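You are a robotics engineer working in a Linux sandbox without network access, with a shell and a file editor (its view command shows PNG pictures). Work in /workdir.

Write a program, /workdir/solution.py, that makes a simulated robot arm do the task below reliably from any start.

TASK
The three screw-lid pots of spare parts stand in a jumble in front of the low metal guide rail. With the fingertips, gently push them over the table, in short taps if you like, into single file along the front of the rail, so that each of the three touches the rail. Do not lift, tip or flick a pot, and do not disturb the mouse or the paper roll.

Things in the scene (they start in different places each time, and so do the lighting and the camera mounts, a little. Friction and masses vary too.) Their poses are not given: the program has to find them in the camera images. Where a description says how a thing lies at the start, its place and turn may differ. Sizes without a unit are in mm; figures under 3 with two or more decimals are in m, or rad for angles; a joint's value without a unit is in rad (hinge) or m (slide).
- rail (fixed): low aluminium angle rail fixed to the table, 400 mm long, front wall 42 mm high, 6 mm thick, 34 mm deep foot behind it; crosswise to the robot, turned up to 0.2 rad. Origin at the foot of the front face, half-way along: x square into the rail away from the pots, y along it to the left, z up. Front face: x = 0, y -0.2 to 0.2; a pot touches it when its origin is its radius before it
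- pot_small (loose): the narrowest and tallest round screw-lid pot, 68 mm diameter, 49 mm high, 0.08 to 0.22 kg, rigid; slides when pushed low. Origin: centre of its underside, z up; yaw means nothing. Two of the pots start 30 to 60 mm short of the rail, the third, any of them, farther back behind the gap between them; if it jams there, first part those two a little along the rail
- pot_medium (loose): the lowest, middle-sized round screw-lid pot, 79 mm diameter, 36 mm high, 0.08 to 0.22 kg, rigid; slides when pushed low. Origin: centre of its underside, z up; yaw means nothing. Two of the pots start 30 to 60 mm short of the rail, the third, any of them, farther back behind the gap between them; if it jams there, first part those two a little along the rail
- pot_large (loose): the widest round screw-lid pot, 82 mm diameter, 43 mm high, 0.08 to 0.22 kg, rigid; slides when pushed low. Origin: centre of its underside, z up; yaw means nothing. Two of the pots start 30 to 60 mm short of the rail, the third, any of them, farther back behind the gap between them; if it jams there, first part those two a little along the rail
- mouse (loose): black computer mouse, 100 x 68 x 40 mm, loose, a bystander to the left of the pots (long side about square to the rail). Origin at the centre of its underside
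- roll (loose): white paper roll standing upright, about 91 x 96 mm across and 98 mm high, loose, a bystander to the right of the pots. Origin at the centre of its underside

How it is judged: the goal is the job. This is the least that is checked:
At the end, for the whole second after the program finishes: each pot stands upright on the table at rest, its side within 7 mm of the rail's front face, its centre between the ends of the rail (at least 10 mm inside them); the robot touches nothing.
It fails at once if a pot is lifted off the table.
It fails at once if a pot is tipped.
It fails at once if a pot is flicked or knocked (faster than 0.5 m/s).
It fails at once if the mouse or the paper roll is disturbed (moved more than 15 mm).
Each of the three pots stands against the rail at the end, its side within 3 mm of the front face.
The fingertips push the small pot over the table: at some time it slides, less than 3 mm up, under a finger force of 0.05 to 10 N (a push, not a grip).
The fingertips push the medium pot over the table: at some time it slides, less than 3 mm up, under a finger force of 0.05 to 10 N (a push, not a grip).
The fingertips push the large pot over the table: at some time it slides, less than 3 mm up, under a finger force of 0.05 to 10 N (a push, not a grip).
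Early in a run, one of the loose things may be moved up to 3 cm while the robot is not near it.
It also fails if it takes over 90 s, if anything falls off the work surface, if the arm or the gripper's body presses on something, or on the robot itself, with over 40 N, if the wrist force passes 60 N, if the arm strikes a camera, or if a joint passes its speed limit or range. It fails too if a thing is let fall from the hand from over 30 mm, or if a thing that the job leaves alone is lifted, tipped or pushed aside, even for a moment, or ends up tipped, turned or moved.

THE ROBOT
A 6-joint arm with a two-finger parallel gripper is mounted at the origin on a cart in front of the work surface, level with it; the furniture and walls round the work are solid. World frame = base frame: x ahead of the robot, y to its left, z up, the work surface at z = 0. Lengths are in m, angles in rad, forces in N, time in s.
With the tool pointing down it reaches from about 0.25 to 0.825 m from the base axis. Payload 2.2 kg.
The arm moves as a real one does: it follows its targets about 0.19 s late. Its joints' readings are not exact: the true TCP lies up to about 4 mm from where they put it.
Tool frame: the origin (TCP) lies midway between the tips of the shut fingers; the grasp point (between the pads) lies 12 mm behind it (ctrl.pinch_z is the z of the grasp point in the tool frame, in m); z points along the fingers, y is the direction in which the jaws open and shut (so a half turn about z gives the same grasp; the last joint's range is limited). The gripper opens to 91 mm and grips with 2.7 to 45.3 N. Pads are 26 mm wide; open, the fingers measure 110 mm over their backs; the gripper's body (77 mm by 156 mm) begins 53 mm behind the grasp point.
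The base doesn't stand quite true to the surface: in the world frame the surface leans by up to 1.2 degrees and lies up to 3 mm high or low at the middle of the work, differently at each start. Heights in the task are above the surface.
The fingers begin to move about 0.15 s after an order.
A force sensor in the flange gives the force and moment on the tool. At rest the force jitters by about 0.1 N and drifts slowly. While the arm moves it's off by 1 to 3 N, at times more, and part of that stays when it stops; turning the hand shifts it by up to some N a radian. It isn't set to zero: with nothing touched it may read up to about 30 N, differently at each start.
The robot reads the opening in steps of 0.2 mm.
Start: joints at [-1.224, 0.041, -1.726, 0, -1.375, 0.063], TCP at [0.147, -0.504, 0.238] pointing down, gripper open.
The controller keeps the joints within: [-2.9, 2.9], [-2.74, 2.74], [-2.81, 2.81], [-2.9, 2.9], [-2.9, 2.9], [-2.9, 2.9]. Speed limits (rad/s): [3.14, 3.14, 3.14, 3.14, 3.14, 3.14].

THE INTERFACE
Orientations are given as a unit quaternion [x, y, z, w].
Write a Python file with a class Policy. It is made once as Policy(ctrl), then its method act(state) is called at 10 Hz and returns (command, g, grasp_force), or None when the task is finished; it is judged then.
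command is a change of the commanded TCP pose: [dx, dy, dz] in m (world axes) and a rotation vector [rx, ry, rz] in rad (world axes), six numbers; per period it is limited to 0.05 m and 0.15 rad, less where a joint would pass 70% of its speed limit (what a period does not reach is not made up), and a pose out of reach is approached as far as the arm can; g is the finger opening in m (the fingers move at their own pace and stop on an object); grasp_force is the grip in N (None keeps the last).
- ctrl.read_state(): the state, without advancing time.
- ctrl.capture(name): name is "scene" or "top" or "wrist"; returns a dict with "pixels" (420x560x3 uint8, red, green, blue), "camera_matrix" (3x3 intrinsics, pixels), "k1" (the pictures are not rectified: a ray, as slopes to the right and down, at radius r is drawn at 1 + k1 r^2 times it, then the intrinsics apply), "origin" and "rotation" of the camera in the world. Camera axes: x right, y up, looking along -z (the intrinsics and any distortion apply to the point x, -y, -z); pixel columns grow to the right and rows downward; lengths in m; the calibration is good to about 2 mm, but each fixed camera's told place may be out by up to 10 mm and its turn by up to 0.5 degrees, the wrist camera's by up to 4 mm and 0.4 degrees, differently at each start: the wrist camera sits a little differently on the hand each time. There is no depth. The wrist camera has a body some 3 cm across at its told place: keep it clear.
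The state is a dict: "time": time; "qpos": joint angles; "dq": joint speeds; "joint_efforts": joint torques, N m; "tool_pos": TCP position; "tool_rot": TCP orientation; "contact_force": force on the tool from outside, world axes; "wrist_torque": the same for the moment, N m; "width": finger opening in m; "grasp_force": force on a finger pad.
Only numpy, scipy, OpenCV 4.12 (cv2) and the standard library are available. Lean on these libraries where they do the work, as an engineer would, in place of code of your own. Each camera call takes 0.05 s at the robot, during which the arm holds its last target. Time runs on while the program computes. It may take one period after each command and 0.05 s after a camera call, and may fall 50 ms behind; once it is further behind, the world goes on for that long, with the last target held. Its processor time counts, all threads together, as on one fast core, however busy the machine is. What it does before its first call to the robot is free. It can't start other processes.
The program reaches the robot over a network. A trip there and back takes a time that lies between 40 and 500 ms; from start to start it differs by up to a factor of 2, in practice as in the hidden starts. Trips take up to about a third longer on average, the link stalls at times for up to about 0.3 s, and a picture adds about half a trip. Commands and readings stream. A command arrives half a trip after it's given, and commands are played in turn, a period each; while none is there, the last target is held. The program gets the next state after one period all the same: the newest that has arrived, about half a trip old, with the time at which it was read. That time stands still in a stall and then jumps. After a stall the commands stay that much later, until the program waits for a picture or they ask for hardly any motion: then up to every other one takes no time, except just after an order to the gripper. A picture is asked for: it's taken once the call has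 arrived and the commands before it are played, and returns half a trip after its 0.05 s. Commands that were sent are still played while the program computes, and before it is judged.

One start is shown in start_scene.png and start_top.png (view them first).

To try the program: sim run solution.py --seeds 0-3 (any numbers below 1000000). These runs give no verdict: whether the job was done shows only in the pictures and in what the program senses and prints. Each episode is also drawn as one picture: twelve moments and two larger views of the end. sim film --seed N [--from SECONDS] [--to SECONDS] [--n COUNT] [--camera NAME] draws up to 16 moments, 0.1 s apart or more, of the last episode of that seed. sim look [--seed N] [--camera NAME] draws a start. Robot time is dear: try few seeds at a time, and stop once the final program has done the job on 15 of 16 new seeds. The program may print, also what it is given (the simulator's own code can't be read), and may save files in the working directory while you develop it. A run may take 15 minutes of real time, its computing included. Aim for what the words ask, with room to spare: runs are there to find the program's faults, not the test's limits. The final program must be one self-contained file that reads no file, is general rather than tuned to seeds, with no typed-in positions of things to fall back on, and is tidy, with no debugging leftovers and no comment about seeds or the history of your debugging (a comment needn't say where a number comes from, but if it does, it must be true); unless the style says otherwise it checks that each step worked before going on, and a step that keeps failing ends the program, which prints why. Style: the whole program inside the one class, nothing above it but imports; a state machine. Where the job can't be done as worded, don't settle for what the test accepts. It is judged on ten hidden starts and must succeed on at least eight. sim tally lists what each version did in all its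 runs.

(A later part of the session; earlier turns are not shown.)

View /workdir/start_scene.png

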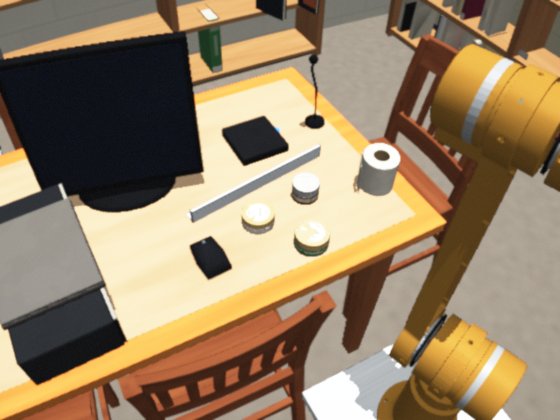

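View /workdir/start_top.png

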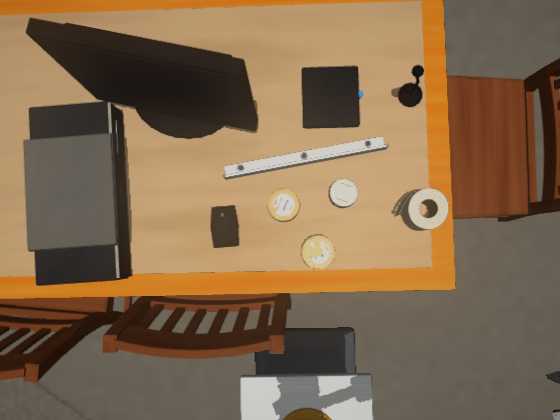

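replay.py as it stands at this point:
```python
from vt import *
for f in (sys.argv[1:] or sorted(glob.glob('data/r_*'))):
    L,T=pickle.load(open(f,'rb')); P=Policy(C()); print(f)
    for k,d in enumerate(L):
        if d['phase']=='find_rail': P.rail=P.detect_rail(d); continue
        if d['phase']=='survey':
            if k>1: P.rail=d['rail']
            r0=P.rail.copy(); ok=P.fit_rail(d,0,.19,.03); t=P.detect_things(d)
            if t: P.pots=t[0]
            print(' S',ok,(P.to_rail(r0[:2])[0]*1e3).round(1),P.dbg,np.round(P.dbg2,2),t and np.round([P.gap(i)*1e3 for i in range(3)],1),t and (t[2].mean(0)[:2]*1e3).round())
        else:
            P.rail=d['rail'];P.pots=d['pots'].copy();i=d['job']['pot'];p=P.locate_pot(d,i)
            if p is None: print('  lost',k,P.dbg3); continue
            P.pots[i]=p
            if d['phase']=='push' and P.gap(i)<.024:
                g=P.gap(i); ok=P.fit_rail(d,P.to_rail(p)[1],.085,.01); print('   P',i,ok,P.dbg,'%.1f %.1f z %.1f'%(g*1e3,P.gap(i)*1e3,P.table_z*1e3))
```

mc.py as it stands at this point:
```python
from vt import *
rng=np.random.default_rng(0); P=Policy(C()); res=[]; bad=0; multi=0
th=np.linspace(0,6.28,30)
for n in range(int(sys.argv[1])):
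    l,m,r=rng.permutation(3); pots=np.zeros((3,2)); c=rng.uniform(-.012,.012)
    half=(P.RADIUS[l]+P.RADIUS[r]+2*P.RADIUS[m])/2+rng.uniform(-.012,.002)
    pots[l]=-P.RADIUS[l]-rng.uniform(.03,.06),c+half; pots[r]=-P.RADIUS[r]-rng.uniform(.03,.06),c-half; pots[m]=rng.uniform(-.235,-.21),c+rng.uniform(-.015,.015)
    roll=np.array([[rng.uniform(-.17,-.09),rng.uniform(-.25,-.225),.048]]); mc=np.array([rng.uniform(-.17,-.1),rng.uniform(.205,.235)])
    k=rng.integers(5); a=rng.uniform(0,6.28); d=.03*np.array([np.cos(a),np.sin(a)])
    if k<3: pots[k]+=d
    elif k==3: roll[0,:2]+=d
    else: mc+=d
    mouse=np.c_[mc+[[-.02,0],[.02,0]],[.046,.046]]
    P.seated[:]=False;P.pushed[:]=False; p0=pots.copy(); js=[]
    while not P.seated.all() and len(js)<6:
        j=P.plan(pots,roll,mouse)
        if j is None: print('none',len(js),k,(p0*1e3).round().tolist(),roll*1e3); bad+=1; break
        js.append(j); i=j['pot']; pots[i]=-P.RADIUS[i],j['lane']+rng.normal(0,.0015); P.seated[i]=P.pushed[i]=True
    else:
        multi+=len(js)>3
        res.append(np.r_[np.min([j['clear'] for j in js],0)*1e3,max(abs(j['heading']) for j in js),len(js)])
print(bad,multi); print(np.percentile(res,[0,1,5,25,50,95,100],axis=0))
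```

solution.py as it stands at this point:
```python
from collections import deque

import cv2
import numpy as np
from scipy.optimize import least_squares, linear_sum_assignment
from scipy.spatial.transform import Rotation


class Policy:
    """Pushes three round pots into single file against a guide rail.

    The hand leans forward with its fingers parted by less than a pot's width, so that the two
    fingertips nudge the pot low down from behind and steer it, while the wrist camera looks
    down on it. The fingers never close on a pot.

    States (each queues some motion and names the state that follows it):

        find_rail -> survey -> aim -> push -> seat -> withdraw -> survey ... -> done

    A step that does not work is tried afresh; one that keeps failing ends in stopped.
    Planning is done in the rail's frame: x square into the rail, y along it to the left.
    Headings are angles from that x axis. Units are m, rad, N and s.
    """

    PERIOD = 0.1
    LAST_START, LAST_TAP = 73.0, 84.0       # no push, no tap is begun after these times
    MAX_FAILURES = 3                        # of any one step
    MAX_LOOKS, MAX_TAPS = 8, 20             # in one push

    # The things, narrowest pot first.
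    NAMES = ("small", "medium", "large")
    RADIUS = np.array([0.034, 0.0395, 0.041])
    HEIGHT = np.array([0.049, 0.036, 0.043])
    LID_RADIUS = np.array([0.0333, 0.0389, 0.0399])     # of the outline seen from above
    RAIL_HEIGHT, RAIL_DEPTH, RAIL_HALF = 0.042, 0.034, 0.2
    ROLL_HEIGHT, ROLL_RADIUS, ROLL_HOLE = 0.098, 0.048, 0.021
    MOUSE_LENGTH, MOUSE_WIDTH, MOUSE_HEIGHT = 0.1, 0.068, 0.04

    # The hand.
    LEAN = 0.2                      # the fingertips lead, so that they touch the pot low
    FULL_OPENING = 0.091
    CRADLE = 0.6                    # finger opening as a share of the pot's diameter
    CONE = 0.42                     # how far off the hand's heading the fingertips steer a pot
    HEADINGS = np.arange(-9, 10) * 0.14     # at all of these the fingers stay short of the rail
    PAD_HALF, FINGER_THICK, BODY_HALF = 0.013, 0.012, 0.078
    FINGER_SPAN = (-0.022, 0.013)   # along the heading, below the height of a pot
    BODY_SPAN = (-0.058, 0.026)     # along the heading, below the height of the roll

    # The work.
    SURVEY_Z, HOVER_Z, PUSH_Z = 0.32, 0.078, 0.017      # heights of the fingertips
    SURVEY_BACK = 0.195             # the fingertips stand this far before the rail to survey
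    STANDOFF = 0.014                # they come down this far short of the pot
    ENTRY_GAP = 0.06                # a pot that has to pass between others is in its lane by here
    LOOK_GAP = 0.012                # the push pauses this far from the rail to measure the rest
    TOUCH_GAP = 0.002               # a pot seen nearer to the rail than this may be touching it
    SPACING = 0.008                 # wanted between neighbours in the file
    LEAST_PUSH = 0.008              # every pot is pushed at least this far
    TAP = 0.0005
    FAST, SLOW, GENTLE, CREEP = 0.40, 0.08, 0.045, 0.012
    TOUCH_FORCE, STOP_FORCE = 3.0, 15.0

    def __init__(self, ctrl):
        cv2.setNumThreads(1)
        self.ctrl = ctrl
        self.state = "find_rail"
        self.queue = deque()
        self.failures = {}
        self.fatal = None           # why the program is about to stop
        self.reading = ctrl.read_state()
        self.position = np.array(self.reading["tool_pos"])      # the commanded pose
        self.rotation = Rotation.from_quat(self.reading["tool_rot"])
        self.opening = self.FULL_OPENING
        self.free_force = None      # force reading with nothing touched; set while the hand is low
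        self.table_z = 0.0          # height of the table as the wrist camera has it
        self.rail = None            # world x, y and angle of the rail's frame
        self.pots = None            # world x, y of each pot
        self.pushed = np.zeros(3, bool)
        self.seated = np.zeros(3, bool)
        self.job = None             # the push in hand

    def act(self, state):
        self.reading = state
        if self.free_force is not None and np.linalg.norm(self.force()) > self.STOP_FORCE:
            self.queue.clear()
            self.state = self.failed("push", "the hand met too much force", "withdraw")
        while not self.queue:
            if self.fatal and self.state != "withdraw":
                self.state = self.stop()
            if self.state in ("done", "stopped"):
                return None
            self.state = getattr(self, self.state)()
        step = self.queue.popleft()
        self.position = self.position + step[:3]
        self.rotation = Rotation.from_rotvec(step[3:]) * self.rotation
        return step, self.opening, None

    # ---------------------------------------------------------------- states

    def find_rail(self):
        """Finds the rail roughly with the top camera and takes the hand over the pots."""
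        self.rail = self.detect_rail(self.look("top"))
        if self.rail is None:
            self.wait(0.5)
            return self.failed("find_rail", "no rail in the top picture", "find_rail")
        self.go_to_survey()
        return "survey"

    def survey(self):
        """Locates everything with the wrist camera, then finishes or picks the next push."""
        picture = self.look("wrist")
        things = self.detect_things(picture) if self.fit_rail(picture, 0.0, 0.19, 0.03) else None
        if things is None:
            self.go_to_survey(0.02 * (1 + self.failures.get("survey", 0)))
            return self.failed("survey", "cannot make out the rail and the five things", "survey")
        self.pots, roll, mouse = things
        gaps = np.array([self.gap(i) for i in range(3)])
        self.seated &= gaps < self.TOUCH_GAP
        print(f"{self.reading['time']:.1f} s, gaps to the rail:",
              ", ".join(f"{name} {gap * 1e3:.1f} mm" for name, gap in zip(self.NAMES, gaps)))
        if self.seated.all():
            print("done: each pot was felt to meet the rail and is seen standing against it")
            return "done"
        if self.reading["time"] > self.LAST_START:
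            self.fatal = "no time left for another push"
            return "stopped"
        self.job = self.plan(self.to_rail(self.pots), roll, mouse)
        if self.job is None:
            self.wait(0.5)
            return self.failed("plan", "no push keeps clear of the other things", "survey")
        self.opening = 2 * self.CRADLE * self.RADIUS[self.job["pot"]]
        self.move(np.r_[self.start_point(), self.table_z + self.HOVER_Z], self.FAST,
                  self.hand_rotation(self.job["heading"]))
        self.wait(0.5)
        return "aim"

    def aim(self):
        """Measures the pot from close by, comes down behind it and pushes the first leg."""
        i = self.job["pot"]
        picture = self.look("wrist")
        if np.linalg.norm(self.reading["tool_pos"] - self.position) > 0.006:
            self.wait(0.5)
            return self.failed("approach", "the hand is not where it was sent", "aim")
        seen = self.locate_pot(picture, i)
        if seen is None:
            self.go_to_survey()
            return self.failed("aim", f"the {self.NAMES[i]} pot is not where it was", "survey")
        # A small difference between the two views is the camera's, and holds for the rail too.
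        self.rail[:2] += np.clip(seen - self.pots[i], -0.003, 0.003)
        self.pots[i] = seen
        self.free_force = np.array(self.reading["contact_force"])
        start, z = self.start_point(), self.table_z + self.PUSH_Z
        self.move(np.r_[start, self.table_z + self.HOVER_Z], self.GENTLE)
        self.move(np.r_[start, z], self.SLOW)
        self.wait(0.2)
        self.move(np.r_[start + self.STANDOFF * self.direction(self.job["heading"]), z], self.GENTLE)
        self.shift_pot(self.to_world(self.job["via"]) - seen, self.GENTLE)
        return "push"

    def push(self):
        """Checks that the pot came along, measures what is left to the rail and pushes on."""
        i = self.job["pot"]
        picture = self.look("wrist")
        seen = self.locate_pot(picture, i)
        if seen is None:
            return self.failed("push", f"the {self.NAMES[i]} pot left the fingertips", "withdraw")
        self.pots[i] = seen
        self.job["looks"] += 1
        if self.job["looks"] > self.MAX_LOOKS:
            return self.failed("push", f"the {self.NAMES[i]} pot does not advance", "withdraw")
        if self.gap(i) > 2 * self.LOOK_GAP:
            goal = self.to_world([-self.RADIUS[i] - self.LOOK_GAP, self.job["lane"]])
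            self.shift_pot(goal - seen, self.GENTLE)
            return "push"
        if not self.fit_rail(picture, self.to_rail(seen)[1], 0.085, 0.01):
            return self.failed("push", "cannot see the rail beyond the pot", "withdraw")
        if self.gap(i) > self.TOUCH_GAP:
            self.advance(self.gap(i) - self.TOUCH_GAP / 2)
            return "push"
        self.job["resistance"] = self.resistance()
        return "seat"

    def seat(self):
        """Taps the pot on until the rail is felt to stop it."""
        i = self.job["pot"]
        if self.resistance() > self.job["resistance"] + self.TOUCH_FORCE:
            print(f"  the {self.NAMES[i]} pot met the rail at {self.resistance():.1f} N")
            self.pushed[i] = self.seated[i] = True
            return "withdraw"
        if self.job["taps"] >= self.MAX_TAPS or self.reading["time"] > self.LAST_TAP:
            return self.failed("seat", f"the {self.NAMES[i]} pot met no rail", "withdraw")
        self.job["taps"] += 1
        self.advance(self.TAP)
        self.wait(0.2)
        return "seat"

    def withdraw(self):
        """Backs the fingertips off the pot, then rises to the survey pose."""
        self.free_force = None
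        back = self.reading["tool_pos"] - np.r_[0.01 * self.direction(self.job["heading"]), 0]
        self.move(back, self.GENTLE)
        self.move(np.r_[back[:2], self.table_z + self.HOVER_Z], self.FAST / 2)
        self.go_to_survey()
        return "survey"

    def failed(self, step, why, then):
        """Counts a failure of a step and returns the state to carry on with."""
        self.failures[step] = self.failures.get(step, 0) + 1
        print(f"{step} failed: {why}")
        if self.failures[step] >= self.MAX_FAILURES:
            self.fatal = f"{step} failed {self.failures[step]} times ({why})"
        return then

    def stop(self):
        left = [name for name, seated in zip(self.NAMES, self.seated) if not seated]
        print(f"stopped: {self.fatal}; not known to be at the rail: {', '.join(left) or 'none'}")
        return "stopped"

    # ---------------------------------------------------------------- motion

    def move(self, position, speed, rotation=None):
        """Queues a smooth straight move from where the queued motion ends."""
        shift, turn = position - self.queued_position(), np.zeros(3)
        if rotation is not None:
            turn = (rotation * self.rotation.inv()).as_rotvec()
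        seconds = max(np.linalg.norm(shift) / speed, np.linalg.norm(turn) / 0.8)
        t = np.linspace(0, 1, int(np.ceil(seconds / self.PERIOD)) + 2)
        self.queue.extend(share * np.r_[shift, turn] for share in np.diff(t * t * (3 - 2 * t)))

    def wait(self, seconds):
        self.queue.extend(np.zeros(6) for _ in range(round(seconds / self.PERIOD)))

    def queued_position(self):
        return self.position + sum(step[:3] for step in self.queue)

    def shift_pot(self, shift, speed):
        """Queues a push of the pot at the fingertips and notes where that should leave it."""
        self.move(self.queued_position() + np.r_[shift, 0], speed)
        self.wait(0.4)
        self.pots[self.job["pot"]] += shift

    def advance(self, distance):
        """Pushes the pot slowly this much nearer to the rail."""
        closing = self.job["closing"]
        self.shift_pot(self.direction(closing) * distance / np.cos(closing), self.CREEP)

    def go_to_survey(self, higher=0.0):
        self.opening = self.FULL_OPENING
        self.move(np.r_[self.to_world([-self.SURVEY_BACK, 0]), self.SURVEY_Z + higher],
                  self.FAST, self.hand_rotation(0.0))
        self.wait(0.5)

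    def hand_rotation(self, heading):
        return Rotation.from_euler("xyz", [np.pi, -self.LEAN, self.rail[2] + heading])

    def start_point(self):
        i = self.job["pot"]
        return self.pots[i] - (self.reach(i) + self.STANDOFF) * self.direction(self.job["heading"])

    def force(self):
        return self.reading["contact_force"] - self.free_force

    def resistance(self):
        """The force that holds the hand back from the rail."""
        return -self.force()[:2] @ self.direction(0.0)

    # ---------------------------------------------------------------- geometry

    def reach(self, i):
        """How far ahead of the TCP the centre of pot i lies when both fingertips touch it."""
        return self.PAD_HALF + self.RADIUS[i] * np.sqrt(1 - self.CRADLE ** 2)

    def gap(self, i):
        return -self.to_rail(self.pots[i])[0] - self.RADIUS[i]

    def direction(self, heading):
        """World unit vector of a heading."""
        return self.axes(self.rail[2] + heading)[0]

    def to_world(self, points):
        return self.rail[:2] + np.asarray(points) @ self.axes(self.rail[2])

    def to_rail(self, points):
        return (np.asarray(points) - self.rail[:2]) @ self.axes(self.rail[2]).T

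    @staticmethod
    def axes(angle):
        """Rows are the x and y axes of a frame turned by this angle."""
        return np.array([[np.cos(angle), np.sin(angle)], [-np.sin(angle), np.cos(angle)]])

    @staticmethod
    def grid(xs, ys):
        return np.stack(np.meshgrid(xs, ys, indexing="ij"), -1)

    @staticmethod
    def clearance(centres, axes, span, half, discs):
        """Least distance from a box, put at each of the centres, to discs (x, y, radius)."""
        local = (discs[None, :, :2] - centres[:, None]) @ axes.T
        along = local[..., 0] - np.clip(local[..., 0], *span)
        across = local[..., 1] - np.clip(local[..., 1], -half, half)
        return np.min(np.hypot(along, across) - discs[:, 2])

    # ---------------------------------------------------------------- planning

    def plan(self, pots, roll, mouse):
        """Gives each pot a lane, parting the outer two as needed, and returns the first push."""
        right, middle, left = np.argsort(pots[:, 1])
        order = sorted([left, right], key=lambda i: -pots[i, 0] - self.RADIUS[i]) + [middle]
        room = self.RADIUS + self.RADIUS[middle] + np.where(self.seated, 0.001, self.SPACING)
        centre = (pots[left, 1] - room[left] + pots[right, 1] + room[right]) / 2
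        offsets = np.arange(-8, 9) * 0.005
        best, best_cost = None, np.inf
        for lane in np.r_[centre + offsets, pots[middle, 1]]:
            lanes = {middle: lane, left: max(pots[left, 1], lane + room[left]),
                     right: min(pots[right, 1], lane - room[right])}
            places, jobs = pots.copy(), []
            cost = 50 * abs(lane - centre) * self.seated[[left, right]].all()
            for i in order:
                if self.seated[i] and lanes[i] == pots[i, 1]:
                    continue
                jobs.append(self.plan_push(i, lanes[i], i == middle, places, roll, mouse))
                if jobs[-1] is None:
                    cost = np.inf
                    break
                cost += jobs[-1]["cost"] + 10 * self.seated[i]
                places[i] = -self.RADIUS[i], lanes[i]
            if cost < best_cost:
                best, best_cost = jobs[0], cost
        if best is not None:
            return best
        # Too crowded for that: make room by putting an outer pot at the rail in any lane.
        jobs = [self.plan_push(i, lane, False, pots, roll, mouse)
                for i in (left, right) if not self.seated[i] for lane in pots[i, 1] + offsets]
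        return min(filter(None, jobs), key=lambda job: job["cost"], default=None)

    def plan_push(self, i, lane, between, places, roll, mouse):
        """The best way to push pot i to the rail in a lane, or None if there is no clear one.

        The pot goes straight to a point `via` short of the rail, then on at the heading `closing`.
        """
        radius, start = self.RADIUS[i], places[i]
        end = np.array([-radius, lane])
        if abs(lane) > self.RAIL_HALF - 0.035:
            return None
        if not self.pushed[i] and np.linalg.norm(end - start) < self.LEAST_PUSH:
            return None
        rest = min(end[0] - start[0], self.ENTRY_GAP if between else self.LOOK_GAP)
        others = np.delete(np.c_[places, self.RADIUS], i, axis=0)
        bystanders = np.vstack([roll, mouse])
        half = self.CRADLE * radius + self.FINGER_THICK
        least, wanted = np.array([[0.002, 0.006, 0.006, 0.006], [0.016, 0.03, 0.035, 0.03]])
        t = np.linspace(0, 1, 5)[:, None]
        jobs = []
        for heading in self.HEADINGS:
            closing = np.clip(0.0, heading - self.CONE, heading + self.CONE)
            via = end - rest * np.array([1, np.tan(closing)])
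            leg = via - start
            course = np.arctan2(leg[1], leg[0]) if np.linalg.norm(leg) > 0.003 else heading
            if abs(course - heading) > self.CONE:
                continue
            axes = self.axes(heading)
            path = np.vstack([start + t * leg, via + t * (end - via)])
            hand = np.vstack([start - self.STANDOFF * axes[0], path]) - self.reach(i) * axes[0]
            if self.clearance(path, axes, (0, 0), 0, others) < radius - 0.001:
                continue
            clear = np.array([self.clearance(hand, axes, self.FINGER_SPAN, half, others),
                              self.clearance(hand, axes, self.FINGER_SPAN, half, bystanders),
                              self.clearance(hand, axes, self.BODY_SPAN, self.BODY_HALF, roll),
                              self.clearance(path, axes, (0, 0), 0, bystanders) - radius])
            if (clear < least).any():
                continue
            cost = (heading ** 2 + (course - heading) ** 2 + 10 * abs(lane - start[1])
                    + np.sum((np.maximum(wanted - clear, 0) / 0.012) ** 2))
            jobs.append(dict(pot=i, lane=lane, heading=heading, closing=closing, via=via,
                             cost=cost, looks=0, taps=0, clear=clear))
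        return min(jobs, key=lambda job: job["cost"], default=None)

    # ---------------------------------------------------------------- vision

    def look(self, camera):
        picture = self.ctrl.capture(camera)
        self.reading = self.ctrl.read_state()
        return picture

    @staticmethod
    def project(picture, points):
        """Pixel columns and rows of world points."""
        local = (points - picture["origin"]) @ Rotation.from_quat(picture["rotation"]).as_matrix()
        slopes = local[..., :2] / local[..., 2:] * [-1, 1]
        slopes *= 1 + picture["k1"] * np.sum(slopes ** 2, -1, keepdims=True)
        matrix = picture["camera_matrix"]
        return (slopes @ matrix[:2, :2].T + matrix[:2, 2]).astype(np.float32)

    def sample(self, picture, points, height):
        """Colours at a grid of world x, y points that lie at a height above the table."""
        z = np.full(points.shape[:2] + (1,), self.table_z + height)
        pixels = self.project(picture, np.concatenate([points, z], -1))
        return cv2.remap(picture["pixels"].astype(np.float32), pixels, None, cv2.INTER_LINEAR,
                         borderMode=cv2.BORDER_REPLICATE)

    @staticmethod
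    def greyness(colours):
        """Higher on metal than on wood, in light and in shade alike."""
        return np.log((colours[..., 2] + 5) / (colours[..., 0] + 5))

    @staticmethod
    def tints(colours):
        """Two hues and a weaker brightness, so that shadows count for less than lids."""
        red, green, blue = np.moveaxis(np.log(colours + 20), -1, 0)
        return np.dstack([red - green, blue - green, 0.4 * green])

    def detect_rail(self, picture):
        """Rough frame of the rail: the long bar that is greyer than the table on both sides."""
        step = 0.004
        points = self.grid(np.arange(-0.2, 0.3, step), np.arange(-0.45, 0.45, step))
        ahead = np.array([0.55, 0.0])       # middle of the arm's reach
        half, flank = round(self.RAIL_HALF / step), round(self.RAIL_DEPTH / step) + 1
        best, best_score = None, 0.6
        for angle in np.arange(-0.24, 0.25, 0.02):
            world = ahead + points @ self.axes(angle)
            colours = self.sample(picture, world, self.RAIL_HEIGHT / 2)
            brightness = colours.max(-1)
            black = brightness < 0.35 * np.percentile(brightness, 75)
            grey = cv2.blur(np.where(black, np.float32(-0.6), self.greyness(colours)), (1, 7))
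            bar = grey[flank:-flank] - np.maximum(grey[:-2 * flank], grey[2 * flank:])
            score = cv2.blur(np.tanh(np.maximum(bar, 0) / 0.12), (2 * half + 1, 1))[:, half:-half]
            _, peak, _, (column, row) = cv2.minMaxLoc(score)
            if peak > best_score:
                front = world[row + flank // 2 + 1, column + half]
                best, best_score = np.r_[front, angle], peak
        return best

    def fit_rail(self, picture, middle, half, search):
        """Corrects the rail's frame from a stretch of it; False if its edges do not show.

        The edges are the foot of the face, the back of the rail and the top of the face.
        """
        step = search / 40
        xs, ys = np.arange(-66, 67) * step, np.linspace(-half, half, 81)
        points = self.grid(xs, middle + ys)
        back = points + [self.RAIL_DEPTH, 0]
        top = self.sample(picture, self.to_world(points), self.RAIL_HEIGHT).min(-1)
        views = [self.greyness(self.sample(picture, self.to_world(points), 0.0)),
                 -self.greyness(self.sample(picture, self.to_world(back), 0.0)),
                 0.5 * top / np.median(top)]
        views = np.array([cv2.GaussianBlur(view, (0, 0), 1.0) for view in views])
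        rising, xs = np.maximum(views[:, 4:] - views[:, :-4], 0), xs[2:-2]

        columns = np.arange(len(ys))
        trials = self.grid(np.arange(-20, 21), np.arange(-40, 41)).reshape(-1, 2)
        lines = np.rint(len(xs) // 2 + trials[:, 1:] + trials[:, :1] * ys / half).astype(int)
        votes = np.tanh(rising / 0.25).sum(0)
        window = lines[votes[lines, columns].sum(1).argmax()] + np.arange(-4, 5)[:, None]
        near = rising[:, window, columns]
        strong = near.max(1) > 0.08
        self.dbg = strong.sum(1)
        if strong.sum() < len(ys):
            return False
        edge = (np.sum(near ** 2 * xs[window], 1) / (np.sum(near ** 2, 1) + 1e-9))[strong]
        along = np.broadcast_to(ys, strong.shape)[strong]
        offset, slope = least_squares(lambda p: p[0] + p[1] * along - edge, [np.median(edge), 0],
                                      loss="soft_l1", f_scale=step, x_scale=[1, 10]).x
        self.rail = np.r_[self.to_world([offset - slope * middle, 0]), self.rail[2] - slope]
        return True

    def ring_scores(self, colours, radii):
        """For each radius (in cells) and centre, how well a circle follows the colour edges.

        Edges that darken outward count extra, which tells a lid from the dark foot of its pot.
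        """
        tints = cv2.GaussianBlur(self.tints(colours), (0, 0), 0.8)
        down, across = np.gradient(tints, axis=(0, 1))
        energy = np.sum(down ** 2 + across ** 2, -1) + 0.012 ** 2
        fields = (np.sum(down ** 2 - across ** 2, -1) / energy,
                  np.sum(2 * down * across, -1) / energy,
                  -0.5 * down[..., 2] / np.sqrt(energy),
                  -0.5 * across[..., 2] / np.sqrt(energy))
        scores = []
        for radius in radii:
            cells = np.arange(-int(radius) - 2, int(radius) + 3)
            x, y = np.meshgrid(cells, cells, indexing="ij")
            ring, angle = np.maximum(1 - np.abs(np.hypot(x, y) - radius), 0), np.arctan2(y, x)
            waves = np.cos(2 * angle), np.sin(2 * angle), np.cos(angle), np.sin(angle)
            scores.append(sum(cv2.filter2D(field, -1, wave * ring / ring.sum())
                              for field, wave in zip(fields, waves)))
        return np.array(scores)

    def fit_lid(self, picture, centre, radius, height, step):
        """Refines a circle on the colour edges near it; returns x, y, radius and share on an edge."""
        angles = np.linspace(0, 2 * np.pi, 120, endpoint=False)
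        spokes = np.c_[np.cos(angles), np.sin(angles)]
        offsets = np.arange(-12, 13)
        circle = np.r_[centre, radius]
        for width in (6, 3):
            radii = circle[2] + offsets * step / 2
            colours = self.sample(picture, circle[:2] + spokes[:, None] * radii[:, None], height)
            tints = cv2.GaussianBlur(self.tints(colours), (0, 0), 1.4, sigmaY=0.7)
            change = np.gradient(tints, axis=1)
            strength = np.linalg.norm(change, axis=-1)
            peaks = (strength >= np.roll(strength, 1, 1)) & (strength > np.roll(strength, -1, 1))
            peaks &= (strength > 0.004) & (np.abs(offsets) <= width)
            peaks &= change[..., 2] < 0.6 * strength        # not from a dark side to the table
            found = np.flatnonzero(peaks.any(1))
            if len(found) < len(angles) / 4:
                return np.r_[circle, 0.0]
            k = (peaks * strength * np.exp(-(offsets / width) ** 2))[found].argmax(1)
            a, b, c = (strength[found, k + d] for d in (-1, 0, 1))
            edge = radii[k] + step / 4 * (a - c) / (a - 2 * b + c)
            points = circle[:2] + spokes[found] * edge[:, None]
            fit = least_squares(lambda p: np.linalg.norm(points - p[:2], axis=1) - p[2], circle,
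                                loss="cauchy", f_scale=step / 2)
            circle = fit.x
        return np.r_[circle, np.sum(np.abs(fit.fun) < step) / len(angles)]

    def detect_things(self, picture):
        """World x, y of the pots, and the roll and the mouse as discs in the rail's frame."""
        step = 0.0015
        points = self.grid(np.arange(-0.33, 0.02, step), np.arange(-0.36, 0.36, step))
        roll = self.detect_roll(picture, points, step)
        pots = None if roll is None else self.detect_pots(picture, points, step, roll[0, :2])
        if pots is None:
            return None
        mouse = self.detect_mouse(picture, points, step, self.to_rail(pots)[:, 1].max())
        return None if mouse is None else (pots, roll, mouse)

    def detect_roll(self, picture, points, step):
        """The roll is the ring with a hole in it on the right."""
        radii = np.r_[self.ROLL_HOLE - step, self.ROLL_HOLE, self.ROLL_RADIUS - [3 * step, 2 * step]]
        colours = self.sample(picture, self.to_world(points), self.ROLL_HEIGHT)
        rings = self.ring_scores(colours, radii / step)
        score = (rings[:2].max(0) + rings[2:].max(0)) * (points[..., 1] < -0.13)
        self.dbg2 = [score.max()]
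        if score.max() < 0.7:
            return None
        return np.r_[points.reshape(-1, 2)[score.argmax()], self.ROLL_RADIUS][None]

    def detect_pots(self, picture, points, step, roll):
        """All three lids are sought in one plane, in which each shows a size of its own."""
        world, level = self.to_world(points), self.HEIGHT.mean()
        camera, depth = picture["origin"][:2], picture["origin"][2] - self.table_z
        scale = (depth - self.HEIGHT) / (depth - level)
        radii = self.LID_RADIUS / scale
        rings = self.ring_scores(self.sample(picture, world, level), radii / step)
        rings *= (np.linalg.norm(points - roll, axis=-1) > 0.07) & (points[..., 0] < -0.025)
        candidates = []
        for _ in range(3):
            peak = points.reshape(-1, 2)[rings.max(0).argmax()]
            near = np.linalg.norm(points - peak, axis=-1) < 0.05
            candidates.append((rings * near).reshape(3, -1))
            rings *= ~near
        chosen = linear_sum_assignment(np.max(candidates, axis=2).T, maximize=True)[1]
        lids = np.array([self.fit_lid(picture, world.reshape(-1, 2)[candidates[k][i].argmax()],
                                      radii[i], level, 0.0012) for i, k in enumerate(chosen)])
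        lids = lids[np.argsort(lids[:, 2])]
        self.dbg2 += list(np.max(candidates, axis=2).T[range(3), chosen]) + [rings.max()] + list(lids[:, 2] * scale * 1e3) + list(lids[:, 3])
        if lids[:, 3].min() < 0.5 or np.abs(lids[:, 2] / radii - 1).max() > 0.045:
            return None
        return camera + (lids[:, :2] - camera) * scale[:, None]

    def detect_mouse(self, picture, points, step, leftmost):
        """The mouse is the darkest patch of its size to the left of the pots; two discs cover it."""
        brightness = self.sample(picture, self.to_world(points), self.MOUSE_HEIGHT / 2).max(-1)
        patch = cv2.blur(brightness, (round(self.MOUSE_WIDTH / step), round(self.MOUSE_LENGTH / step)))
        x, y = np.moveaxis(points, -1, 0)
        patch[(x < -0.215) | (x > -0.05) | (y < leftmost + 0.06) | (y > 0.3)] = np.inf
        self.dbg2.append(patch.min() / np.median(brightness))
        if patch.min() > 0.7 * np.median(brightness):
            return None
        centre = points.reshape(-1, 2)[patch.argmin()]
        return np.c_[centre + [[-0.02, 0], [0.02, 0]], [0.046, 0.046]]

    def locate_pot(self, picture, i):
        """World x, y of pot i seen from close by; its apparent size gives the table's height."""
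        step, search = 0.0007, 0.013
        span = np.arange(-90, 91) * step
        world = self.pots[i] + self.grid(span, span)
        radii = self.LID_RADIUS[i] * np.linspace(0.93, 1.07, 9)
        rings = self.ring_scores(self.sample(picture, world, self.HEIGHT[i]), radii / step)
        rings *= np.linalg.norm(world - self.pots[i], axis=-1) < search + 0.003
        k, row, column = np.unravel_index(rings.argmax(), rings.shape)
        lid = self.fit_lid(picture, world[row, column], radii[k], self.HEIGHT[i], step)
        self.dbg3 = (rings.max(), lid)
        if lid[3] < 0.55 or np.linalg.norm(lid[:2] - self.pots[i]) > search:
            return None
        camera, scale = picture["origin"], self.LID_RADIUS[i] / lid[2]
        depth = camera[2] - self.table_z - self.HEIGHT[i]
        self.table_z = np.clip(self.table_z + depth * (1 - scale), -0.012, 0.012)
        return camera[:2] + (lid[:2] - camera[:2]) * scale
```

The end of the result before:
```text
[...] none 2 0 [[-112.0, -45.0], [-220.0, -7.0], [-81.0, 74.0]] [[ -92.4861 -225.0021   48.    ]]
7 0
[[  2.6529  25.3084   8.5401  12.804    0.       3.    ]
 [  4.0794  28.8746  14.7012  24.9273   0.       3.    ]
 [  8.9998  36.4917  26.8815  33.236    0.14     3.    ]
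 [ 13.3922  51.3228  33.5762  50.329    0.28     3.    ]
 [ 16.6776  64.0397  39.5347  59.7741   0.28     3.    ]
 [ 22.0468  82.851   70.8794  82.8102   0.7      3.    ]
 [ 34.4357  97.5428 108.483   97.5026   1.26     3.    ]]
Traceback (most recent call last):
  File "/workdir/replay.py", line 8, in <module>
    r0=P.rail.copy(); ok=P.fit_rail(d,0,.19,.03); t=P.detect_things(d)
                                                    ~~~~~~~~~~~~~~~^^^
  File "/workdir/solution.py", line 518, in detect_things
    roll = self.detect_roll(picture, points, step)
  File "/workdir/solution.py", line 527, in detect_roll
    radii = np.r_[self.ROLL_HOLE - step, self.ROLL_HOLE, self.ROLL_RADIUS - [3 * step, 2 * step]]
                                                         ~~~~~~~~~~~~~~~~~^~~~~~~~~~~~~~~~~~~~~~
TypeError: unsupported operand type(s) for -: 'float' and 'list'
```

```bash
cd /workdir; python3 - <<'E'
s=open('solution.py').read()
s=s.replace("radii = np.r_[self.ROLL_HOLE - step, self.ROLL_HOLE, self.ROLL_RADIUS - [3 * step, 2 * step]]","radii = np.repeat([self.ROLL_HOLE, self.ROLL_RADIUS], 2) - step * np.array([1, 0, 3, 2])")
s=s.replace("putting an outer pot at the rail in any lane.","putting an outer pot as far out as it will go.")
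s=s.replace('''        return min(filter(None, jobs), key=lambda job: job["cost"], default=None)
''','''        return min(filter(None, jobs), default=None,
                   key=lambda job: job["cost"] - 150 * abs(job["lane"] - centre))
''')
open('solution.py','w').write(s)
E
python3 replay.py; python3 mc.py 400
```

```text
data/r_01ac0cd9.pkl
 S True -5.4 [81 81 81] [ 1.8   1.26  1.04  1.02  0.47 33.57 38.82 39.93  1.    0.94  0.99  0.22] [ 53.8 182.5  41.8] [-156.  207.]
   P 2 True [79 43 57] 15.8 15.9 z -0.2
   P 2 True [54 59 73] 1.4 1.4 z -0.3
 S True 0.6 [71 81 81] [ 1.8   1.26  1.05  1.15  0.49 33.6  38.89 40.12  1.    0.95  0.98  0.22] [ 53.9 182.7  -0.1] [-156.  207.]
   P 0 True [81 58 81] 16.3 16.6 z -0.3
   P 0 True [54 81 75] 1.3 0.5 z -0.7
 S True 2.0 [58 81 76] [ 1.79  1.24  1.06  1.17  0.49 33.44 38.96 40.11  1.    0.96  0.98  0.22] [  0.2 182.9  -0.1] [-156.  207.]
   P 1 True [70 81 74] 12.0 10.2 z -0.9
   P 1 True [53 81 75] 1.4 1.7 z -0.9
 S True 0.6 [48 81 76] [ 1.78  1.25  1.23  1.17  0.45 33.47 38.95 40.17  0.99  0.99  0.98  0.22] [ 0.2  0.1 -0.1] [-156.  206.]
data/r_399c23ff.pkl
 S True 1.6 [81 81 81] [ 1.69  1.23  1.13  1.18  0.55 33.98 39.57 40.44  1.    0.98  0.95  0.16] [ 47.2 193.8  33.8] [-159.  237.]
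   P 2 True [81 28 81] 14.9 14.4 z 5.4
   P 2 True [56 75 81] 1.0 1.1 z 5.5
 S True 1.6 [69 81 81] [ 1.77  1.21  1.12  1.24  0.6  33.57 39.09 40.23  1.    0.99  0.96  0.18] [ 46.1 191.1   0.4] [-156.  222.]
   P 0 True [81 59 81] 15.8 16.2 z 4.6
   P 0 True [56 81 75] 0.9 0.3 z 4.3
 S True -0.5 [58 81 77] [ 1.78  1.18  1.12  1.24  0.59 33.64 39.24 40.33  0.87  0.99  0.93  0.17] [  0.4 191.8   0.5] [-157.  222.]
   P 1 True [73 81 76] 12.0 10.2 z 4.3
   P 1 True [55 81 76] 0.9 1.2 z 4.4
 S True 0.0 [48 81 77] [ 1.76  1.16  1.26  1.24  0.58 33.61 39.03 40.29  0.87  1.    0.92  0.18] [0.5 0.4 0.4] [-157.  222.]
data/r_9f8d2060.pkl
 S True -11.7 [81 81 81] [ 1.7   1.2   0.95  1.01  0.48 33.55 38.61 39.41  1.    0.94  0.92  0.2 ] [ 48.  180.3  36.4] [-106.  213.]
   P 2 True [81 24 78] 14.1 13.5 z 0.5
   P 2 True [53 65 81] 0.8 0.9 z 0.7
 S True -0.8 [69 81 81] [ 1.69  1.2   0.93  1.15  0.5  33.51 38.84 40.3   1.    0.88  0.92  0.2 ] [ 47.9 180.2   0.4] [-106.  215.]
   P 0 True [81 54 81] 12.8 13.5 z -0.8
   P 0 True [53 78 74] 0.9 0.4 z -1.0
 S True 2.1 [56 81 76] [ 1.67  1.15  0.86  1.15  0.53 33.59 38.92 40.45  0.88  0.82  0.92  0.2 ] [  0.8 181.    0.7] [-106.  216.]
   P 1 True [71 81 74] 12.0 10.4 z -0.7
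   P 1 True [53 81 76] 0.8 1.3 z -0.6
 S True 0.0 [47 81 77] [ 1.68  1.14  1.21  1.17  0.53 33.56 39.12 40.39  0.88  0.93  0.92  0.2 ] [0.6 0.5 0.6] [-106.  215.]
data/r_a031643e.pkl
 S True -4.0 [81 81 81] [ 1.85  1.08  1.12  1.17  0.48 33.96 38.77 40.23  0.81  1.    1.    0.25] [187.   41.8  55.1] [-129.  234.]
   P 1 True [81  0 81] 14.9 16.3 z 0.5
   P 1 True [64 81 81] 1.0 2.4 z 1.0
 S True -2.0 [74 81 81] [ 1.86  1.04  1.18  1.18  0.45 33.99 39.1  40.06  0.78  0.95  1.    0.25] [186.3   1.9  54.5] [-127.  231.]
   P 2 True [81 20 81] 14.7 15.9 z 2.2
   P 2 True [56 66 68] 1.0 2.1 z 2.7
 S True -0.2 [64 81 81] [ 1.87  1.06  1.16  1.18  0.43 33.42 38.94 40.35  0.78  0.95  0.92  0.26] [186.    1.7   2.1] [-127.  230.]
   P 0 True [76 81 43] 11.9 14.8 z 1.8
   P 0 True [58 81 79] 1.3 1.7 z 2.0
 S True -0.7 [53 81 76] [ 1.86  1.25  1.17  1.19  0.44 33.68 39.03 40.45  0.98  0.97  0.92  0.26] [2.7 1.7 2.1] [-127.  230.]
none 1 3 [[-85.0, -89.0], [-220.0, -21.0], [-85.0, 67.0]] [[ -79.6183 -202.3344   48.    ]]
none 1 3 [[-90.0, -88.0], [-99.0, 70.0], [-219.0, -8.0]] [[ -91.259  -202.6076   48.    ]]
2 3
[[  2.6529  27.4369   8.5401  22.6138   0.       3.    ]
 [  4.7741  30.4479  13.6138  27.7632   0.       3.    ]
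 [  8.2434  37.8292  26.7232  33.4891   0.14     3.    ]
 [ 13.2777  52.1717  34.0217  50.9794   0.28     3.    ]
 [ 16.7532  65.1143  39.7668  62.096    0.28     3.    ]
 [ 22.2254  84.4249  70.0994  84.6481   0.84     3.    ]
 [ 34.4357  96.9515 108.483   95.482    1.26     4.    ]]
```

```bash
cd /workdir; python3 - <<'E'
s=open('solution.py').read()
a=s.index("    def fit_rail("); b=s.index("    def ring_scores(")
s=s[:a]+'''    def fit_rail(self, picture, middle, half, search):
        """Corrects the rail's frame from a stretch of it; False if its edges do not show.

        Its front and back on the table show by hue in any light. The top of its face is level
        with the lids, so gaps are measured from that edge whenever the light shows it.
        """
        step = search / 40
        xs, ys = np.arange(-80, 81) * step, np.linspace(-half, half, 81)
        points = self.grid(xs, middle + ys)
        top = self.sample(picture, self.to_world(points), self.RAIL_HEIGHT).min(-1)
        front, back = (self.greyness(self.sample(picture, self.to_world(points + [x, 0]), 0.0))
                       for x in (0.0, self.RAIL_DEPTH))
        views = np.array([cv2.GaussianBlur(view, (0, 0), 1.0)
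                          for view in (0.5 * top / np.median(top), front, -back)])
        rising, xs = np.maximum(views[:, 4:] - views[:, :-4], 0), xs[2:-2]
        votes, columns = np.tanh(rising / 0.25), np.arange(len(ys))

        trials = self.grid(np.arange(-20, 21), np.arange(-40, 41)).reshape(-1, 2)
        lines = np.rint(len(xs) // 2 + trials[:, 1:] + trials[:, :1] * ys / half).astype(int)
        line = lines[votes.sum(0)[lines, columns].sum(1).argmax()]
        slack = round(0.003 / step)
        lines = line + np.arange(-slack, slack + 1)[:, None]
        top_line = lines[votes[0][lines, columns].sum(1).argmax()]

        for edges, rows, least in (rising[:1], top_line, 0.12), (rising[1:], line, 0.07):
            window = rows + np.arange(-4, 5)[:, None]
            weights = edges[:, window, columns] ** 2 + 1e-9
            strong = weights.max(1) > least ** 2
            self.dbg = strong.sum(1)
            if strong.sum() < 0.6 * len(ys):
                continue
            edge = (np.sum(weights * xs[window], 1) / weights.sum(1))[strong]
            along = np.broadcast_to(ys, strong.shape)[strong]
            slope, offset = least_squares(lambda p: np.polyval(p, along) - edge,
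                                          np.polyfit(along, edge, 1), loss="cauchy", f_scale=step).x
            self.rail = np.r_[self.to_world([offset - slope * middle, 0]), self.rail[2] - slope]
            return True
        return False

'''+s[b:]
open('solution.py','w').write(s)
E
python3 replay.py | cut -c1-150 | grep -v xx | tail -24; sim run dev.py --seeds 11,20,24,25
```

```text
   P 1 True [76] 0.9 1.1 z 4.4
 S True 0.6 [76] [ 1.76  1.16  1.25  1.23  0.58 33.61 39.03 40.29  0.87  1.    0.92  0.17] [-0.2 -0.2 -0.1] [-156.  222.]
data/r_9f8d2060.pkl
 S True -10.8 [81] [ 1.69  1.2   0.94  1.01  0.44 33.55 38.61 39.34  1.    0.94  0.9   0.2 ] [ 47.1 179.3  35.6] [-105.  213.]
   P 2 True [77] 14.1 13.2 z 0.5
   P 2 True [81] 0.8 0.7 z 0.7
 S True -0.1 [81] [ 1.68  1.2   0.91  1.14  0.48 33.51 38.84 40.31  1.    0.88  0.92  0.2 ] [ 47.2 179.5  -0.2] [-105.  215.]
   P 0 True [81] 12.8 13.3 z -0.8
   P 0 True [72] 0.9 0.2 z -1.0
 S True 2.8 [76] [ 1.68  1.14  0.88  1.16  0.52 33.59 38.92 40.45  0.88  0.82  0.92  0.2 ] [  0.  180.3   0. ] [-106.  216.]
   P 1 True [74] 12.0 10.1 z -0.7
   P 1 True [74] 0.8 1.0 z -0.6
 S True 0.7 [76] [ 1.68  1.12  1.2   1.16  0.52 33.56 39.12 40.4   0.88  0.93  0.92  0.2 ] [-0.  -0.1 -0.1] [-106.  215.]
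data/r_a031643e.pkl
 S True -1.9 [81] [ 1.87  1.08  1.12  1.15  0.42 33.84 38.77 40.23  0.79  1.    1.    0.25] [185.   39.6  53. ] [-126.  234.]
   P 1 True [81] 14.9 15.3 z 0.5
   P 1 True [81] 1.0 0.9 z 1.0
 S True -0.1 [81] [ 1.86  1.05  1.17  1.18  0.45 33.98 39.1  40.06  0.78  0.95  1.    0.25] [184.4  -0.1  52.6] [-126.  231.]
   P 2 True [81] 14.7 14.6 z 2.2
   P 2 True [81] 1.0 0.7 z 2.7
 S True 1.8 [81] [ 1.86  1.05  1.16  1.17  0.43 33.42 38.94 40.35  0.78  0.96  0.92  0.26] [184.   -0.3   0. ] [-124.  230.]
   P 0 True [81] 11.9 13.2 z 1.8
   P 0 True [72] 1.3 0.4 z 2.0
 S True 1.3 [75] [ 1.85  1.25  1.16  1.18  0.45 33.68 39.03 40.45  0.98  0.97  0.92  0.26] [ 0.8 -0.4  0.2] [-126.  230.]
seed 11: ran (9.18 s, 0.25 s of it while the program computed)
  peaks (forces smoothed over 0.04 s; joint_speed as a share of its limit): {'wrist_N': 1.74, 'joint_speed': 0.43}
  printed:
       rail survey True moved -9.9 [81] 
    3.0 s, gaps to the rail: small 178.0 mm, medium 51.7 mm, large 33.2 mm
       pots [[-212.0, -5.0], [-91.0, 81.0], [-74.0, -69.0]] roll [-130. -228.] mouse [-111.  219.] [1.75, 1.19, 1.01, 1.02, 0.53, 33.53, 38.44, 40.2, 0.98, 0.98, 0.83, 0.21]
       job 2 lane -77 head -0.14 cost 0.1 [30. 76. 35. 80.]
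    approach failed: the hand is not where it was sent
    approach failed: the hand is not where it was sent
    approach failed: the hand is not where it was sent
    stopped: approach failed 3 times (the hand is not where it was sent); not known to be at the rail: small, medium, large
    log 03e819ab
seed 20: ran (50.76 s, 1.33 s of it while the program computed)
  peaks (forces smoothed over 0.04 s; joint_speed as a share of its limit): {'wrist_N': 7.44, 'joint_speed': 0.34}
  printed:
       rail survey True moved -0.9 [81] 
    3.3 s, gaps to the rail: small 46.9 mm, medium 184.2 mm, large 45.4 mm
       pots [[-81.0, -64.0], [-224.0, -4.0], [-86.0, 80.0]] roll [-130. -220.] mouse [-168.  230.] [1.71, 1.32, 1.13, 1.11, 0.58, 34.2, 39.07, 40.2, 1.0, 1.0, 0.94, 0.24]
       job 2 lane 88 head 0.14 cost 0.1 [ 32.  71. 166.  74.]
       locate aim 2 [ 1.4 -0.7] z 3.1 score 0.77 share 0.83
       locate push 2 [-2.3 -3.3] z 3.3 score 0.81 share 0.78
       rail push True moved -0.1 [81] gap 14.4
       locate push 2 [0.4 0.6] z 3.6 score 0.87 share 0.78
       rail push True moved -0.0 [81] gap 0.6
      the large pot met the rail at 5.8 N
       taps 4
       rail survey True moved 2.8 [81] 
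    17.4 s, gaps to the rail: small 46.2 mm, medium 182.4 mm, large -0.4 mm
       pots [[-80.0, -63.0], [-222.0, -3.0], [-41.0, 86.0]] roll [-129. -219.] mouse [-166.  228.] [1.77, 1.31, 1.12, 1.21, 0.57, 33.93, 38.74, 40.07, 0.98, 0.99, 0.99, 0.25]
       job 0 lane -80 head -0.42 cost 0.3 [38. 81. 35. 80.]
       locate aim 0 [-0.   0.4] z 5.2 score 1.25 share 1.00
       locate push 0 [-3.8 -1.6] z 5.3 score 1.30 share 1.00
       rail push True moved 0.1 [73] gap 15.7
       locate push 0 [-0.  -0.5] z 5.3 score 1.33 share 1.00
       rail push True moved -0.1 [81] gap 1.1
      the small pot met the rail at 5.9 N
       taps 4
       rail survey True moved 0.6 [76] 
    31.6 s, gaps to the rail: small 0.2 mm, medium 181.6 mm, large -0.5 mm
       pots [[-34.0, -82.0], [-221.0, -4.0], [-40.0, 86.0]] roll [-129. -217.] mouse [-165.  227.] [1.82, 1.2, 1.12, 1.22, 0.57, 33.63, 38.59, 39.92, 0.86, 0.99, 0.99, 0.25]
       job 1 lane -2 head 0.00 cost 0.0 [ 19. 132.  90. 128.]
       locate aim 1 [0.5 0.7] z 0.5 score 1.04 share 1.00
       locate push 1 [-2.3 -3.2] z 2.7 score 0.85 share 0.83
       locate push 1 [-0.3  0.1] z 3.5 score 1.02 share 0.82
       rail push True moved -1.9 [75] gap 14.2
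       locate push 1 [ 0.1 -0. ] z 3.8 score 1.04 share 0.83
       rail push True moved 0.1 [80] gap 0.9
      the medium pot met the rail at 4.3 N
       taps 3
       rail survey True moved 1.9 [76] 
    49.1 s, gaps to the rail: small 0.2 mm, medium 0.2 mm, large -0.4 mm
    done: each pot was felt to meet the rail and is seen standing against it
    log 61aeed77
seed 24: ran (9.07 s, 0.23 s of it while the program computed)
  peaks (forces smoothed over 0.04 s; joint_speed as a share of its limit): {'wrist_N': 1.33, 'joint_speed': 0.47}
  printed:
       rail survey True moved -11.1 [81] 
    3.2 s, gaps to the rail: small 49.8 mm, medium 39.7 mm, large 166.5 mm
       pots [[-84.0, 67.0], [-79.0, -78.0], [-208.0, -26.0]] roll [-151. -241.] mouse [-148.  212.] [1.71, 1.21, 1.09, 1.03, 0.53, 34.1, 38.97, 39.98, 1.0, 0.99, 0.96, 0.19]
       job 1 lane -96 head -0.28 cost 0.4 [16. 84. 41. 89.]
    approach failed: the hand is not where it was sent
    approach failed: the hand is not where it was sent
    approach failed: the hand is not where it was sent
    stopped: approach failed 3 times (the hand is not where it was sent); not known to be at the rail: small, medium, large
    log c7065990
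seed 25: ran (8.93 s, 0.28 s of it while the program computed)
  peaks (forces smoothed over 0.04 s; joint_speed as a share of its limit): {'wrist_N': 1.36, 'joint_speed': 0.41}
  printed:
       rail survey True moved -13.0 [81] 
    3.0 s, gaps to the rail: small 58.5 mm, medium 182.2 mm, large 53.9 mm
       pots [[-93.0, -69.0], [-222.0, 19.0], [-95.0, 78.0]] roll [-162. -225.] mouse [-115.  224.] [1.72, 1.3, 1.24, 1.24, 0.46, 33.89, 39.1, 40.25, 1.0, 0.95, 0.97, 0.18]
       job 2 lane 100 head 0.28 cost 0.3 [ 17.  52. 149.  44.]
    approach failed: the hand is not where it was sent
    approach failed: the hand is not where it was sent
    approach failed: the hand is not where it was sent
    stopped: approach failed 3 times (the hand is not where it was sent); not known to be at the rail: small, medium, large
    log be69c6af
seed 11 drawn, picture: /workdir/pics/film_12_11.png
seed 20 drawn, picture: /workdir/pics/film_12_20.png
seed 24 drawn, picture: /workdir/pics/film_12_24.png
seed 25 drawn, picture: /workdir/pics/film_12_25.png
4 run
```

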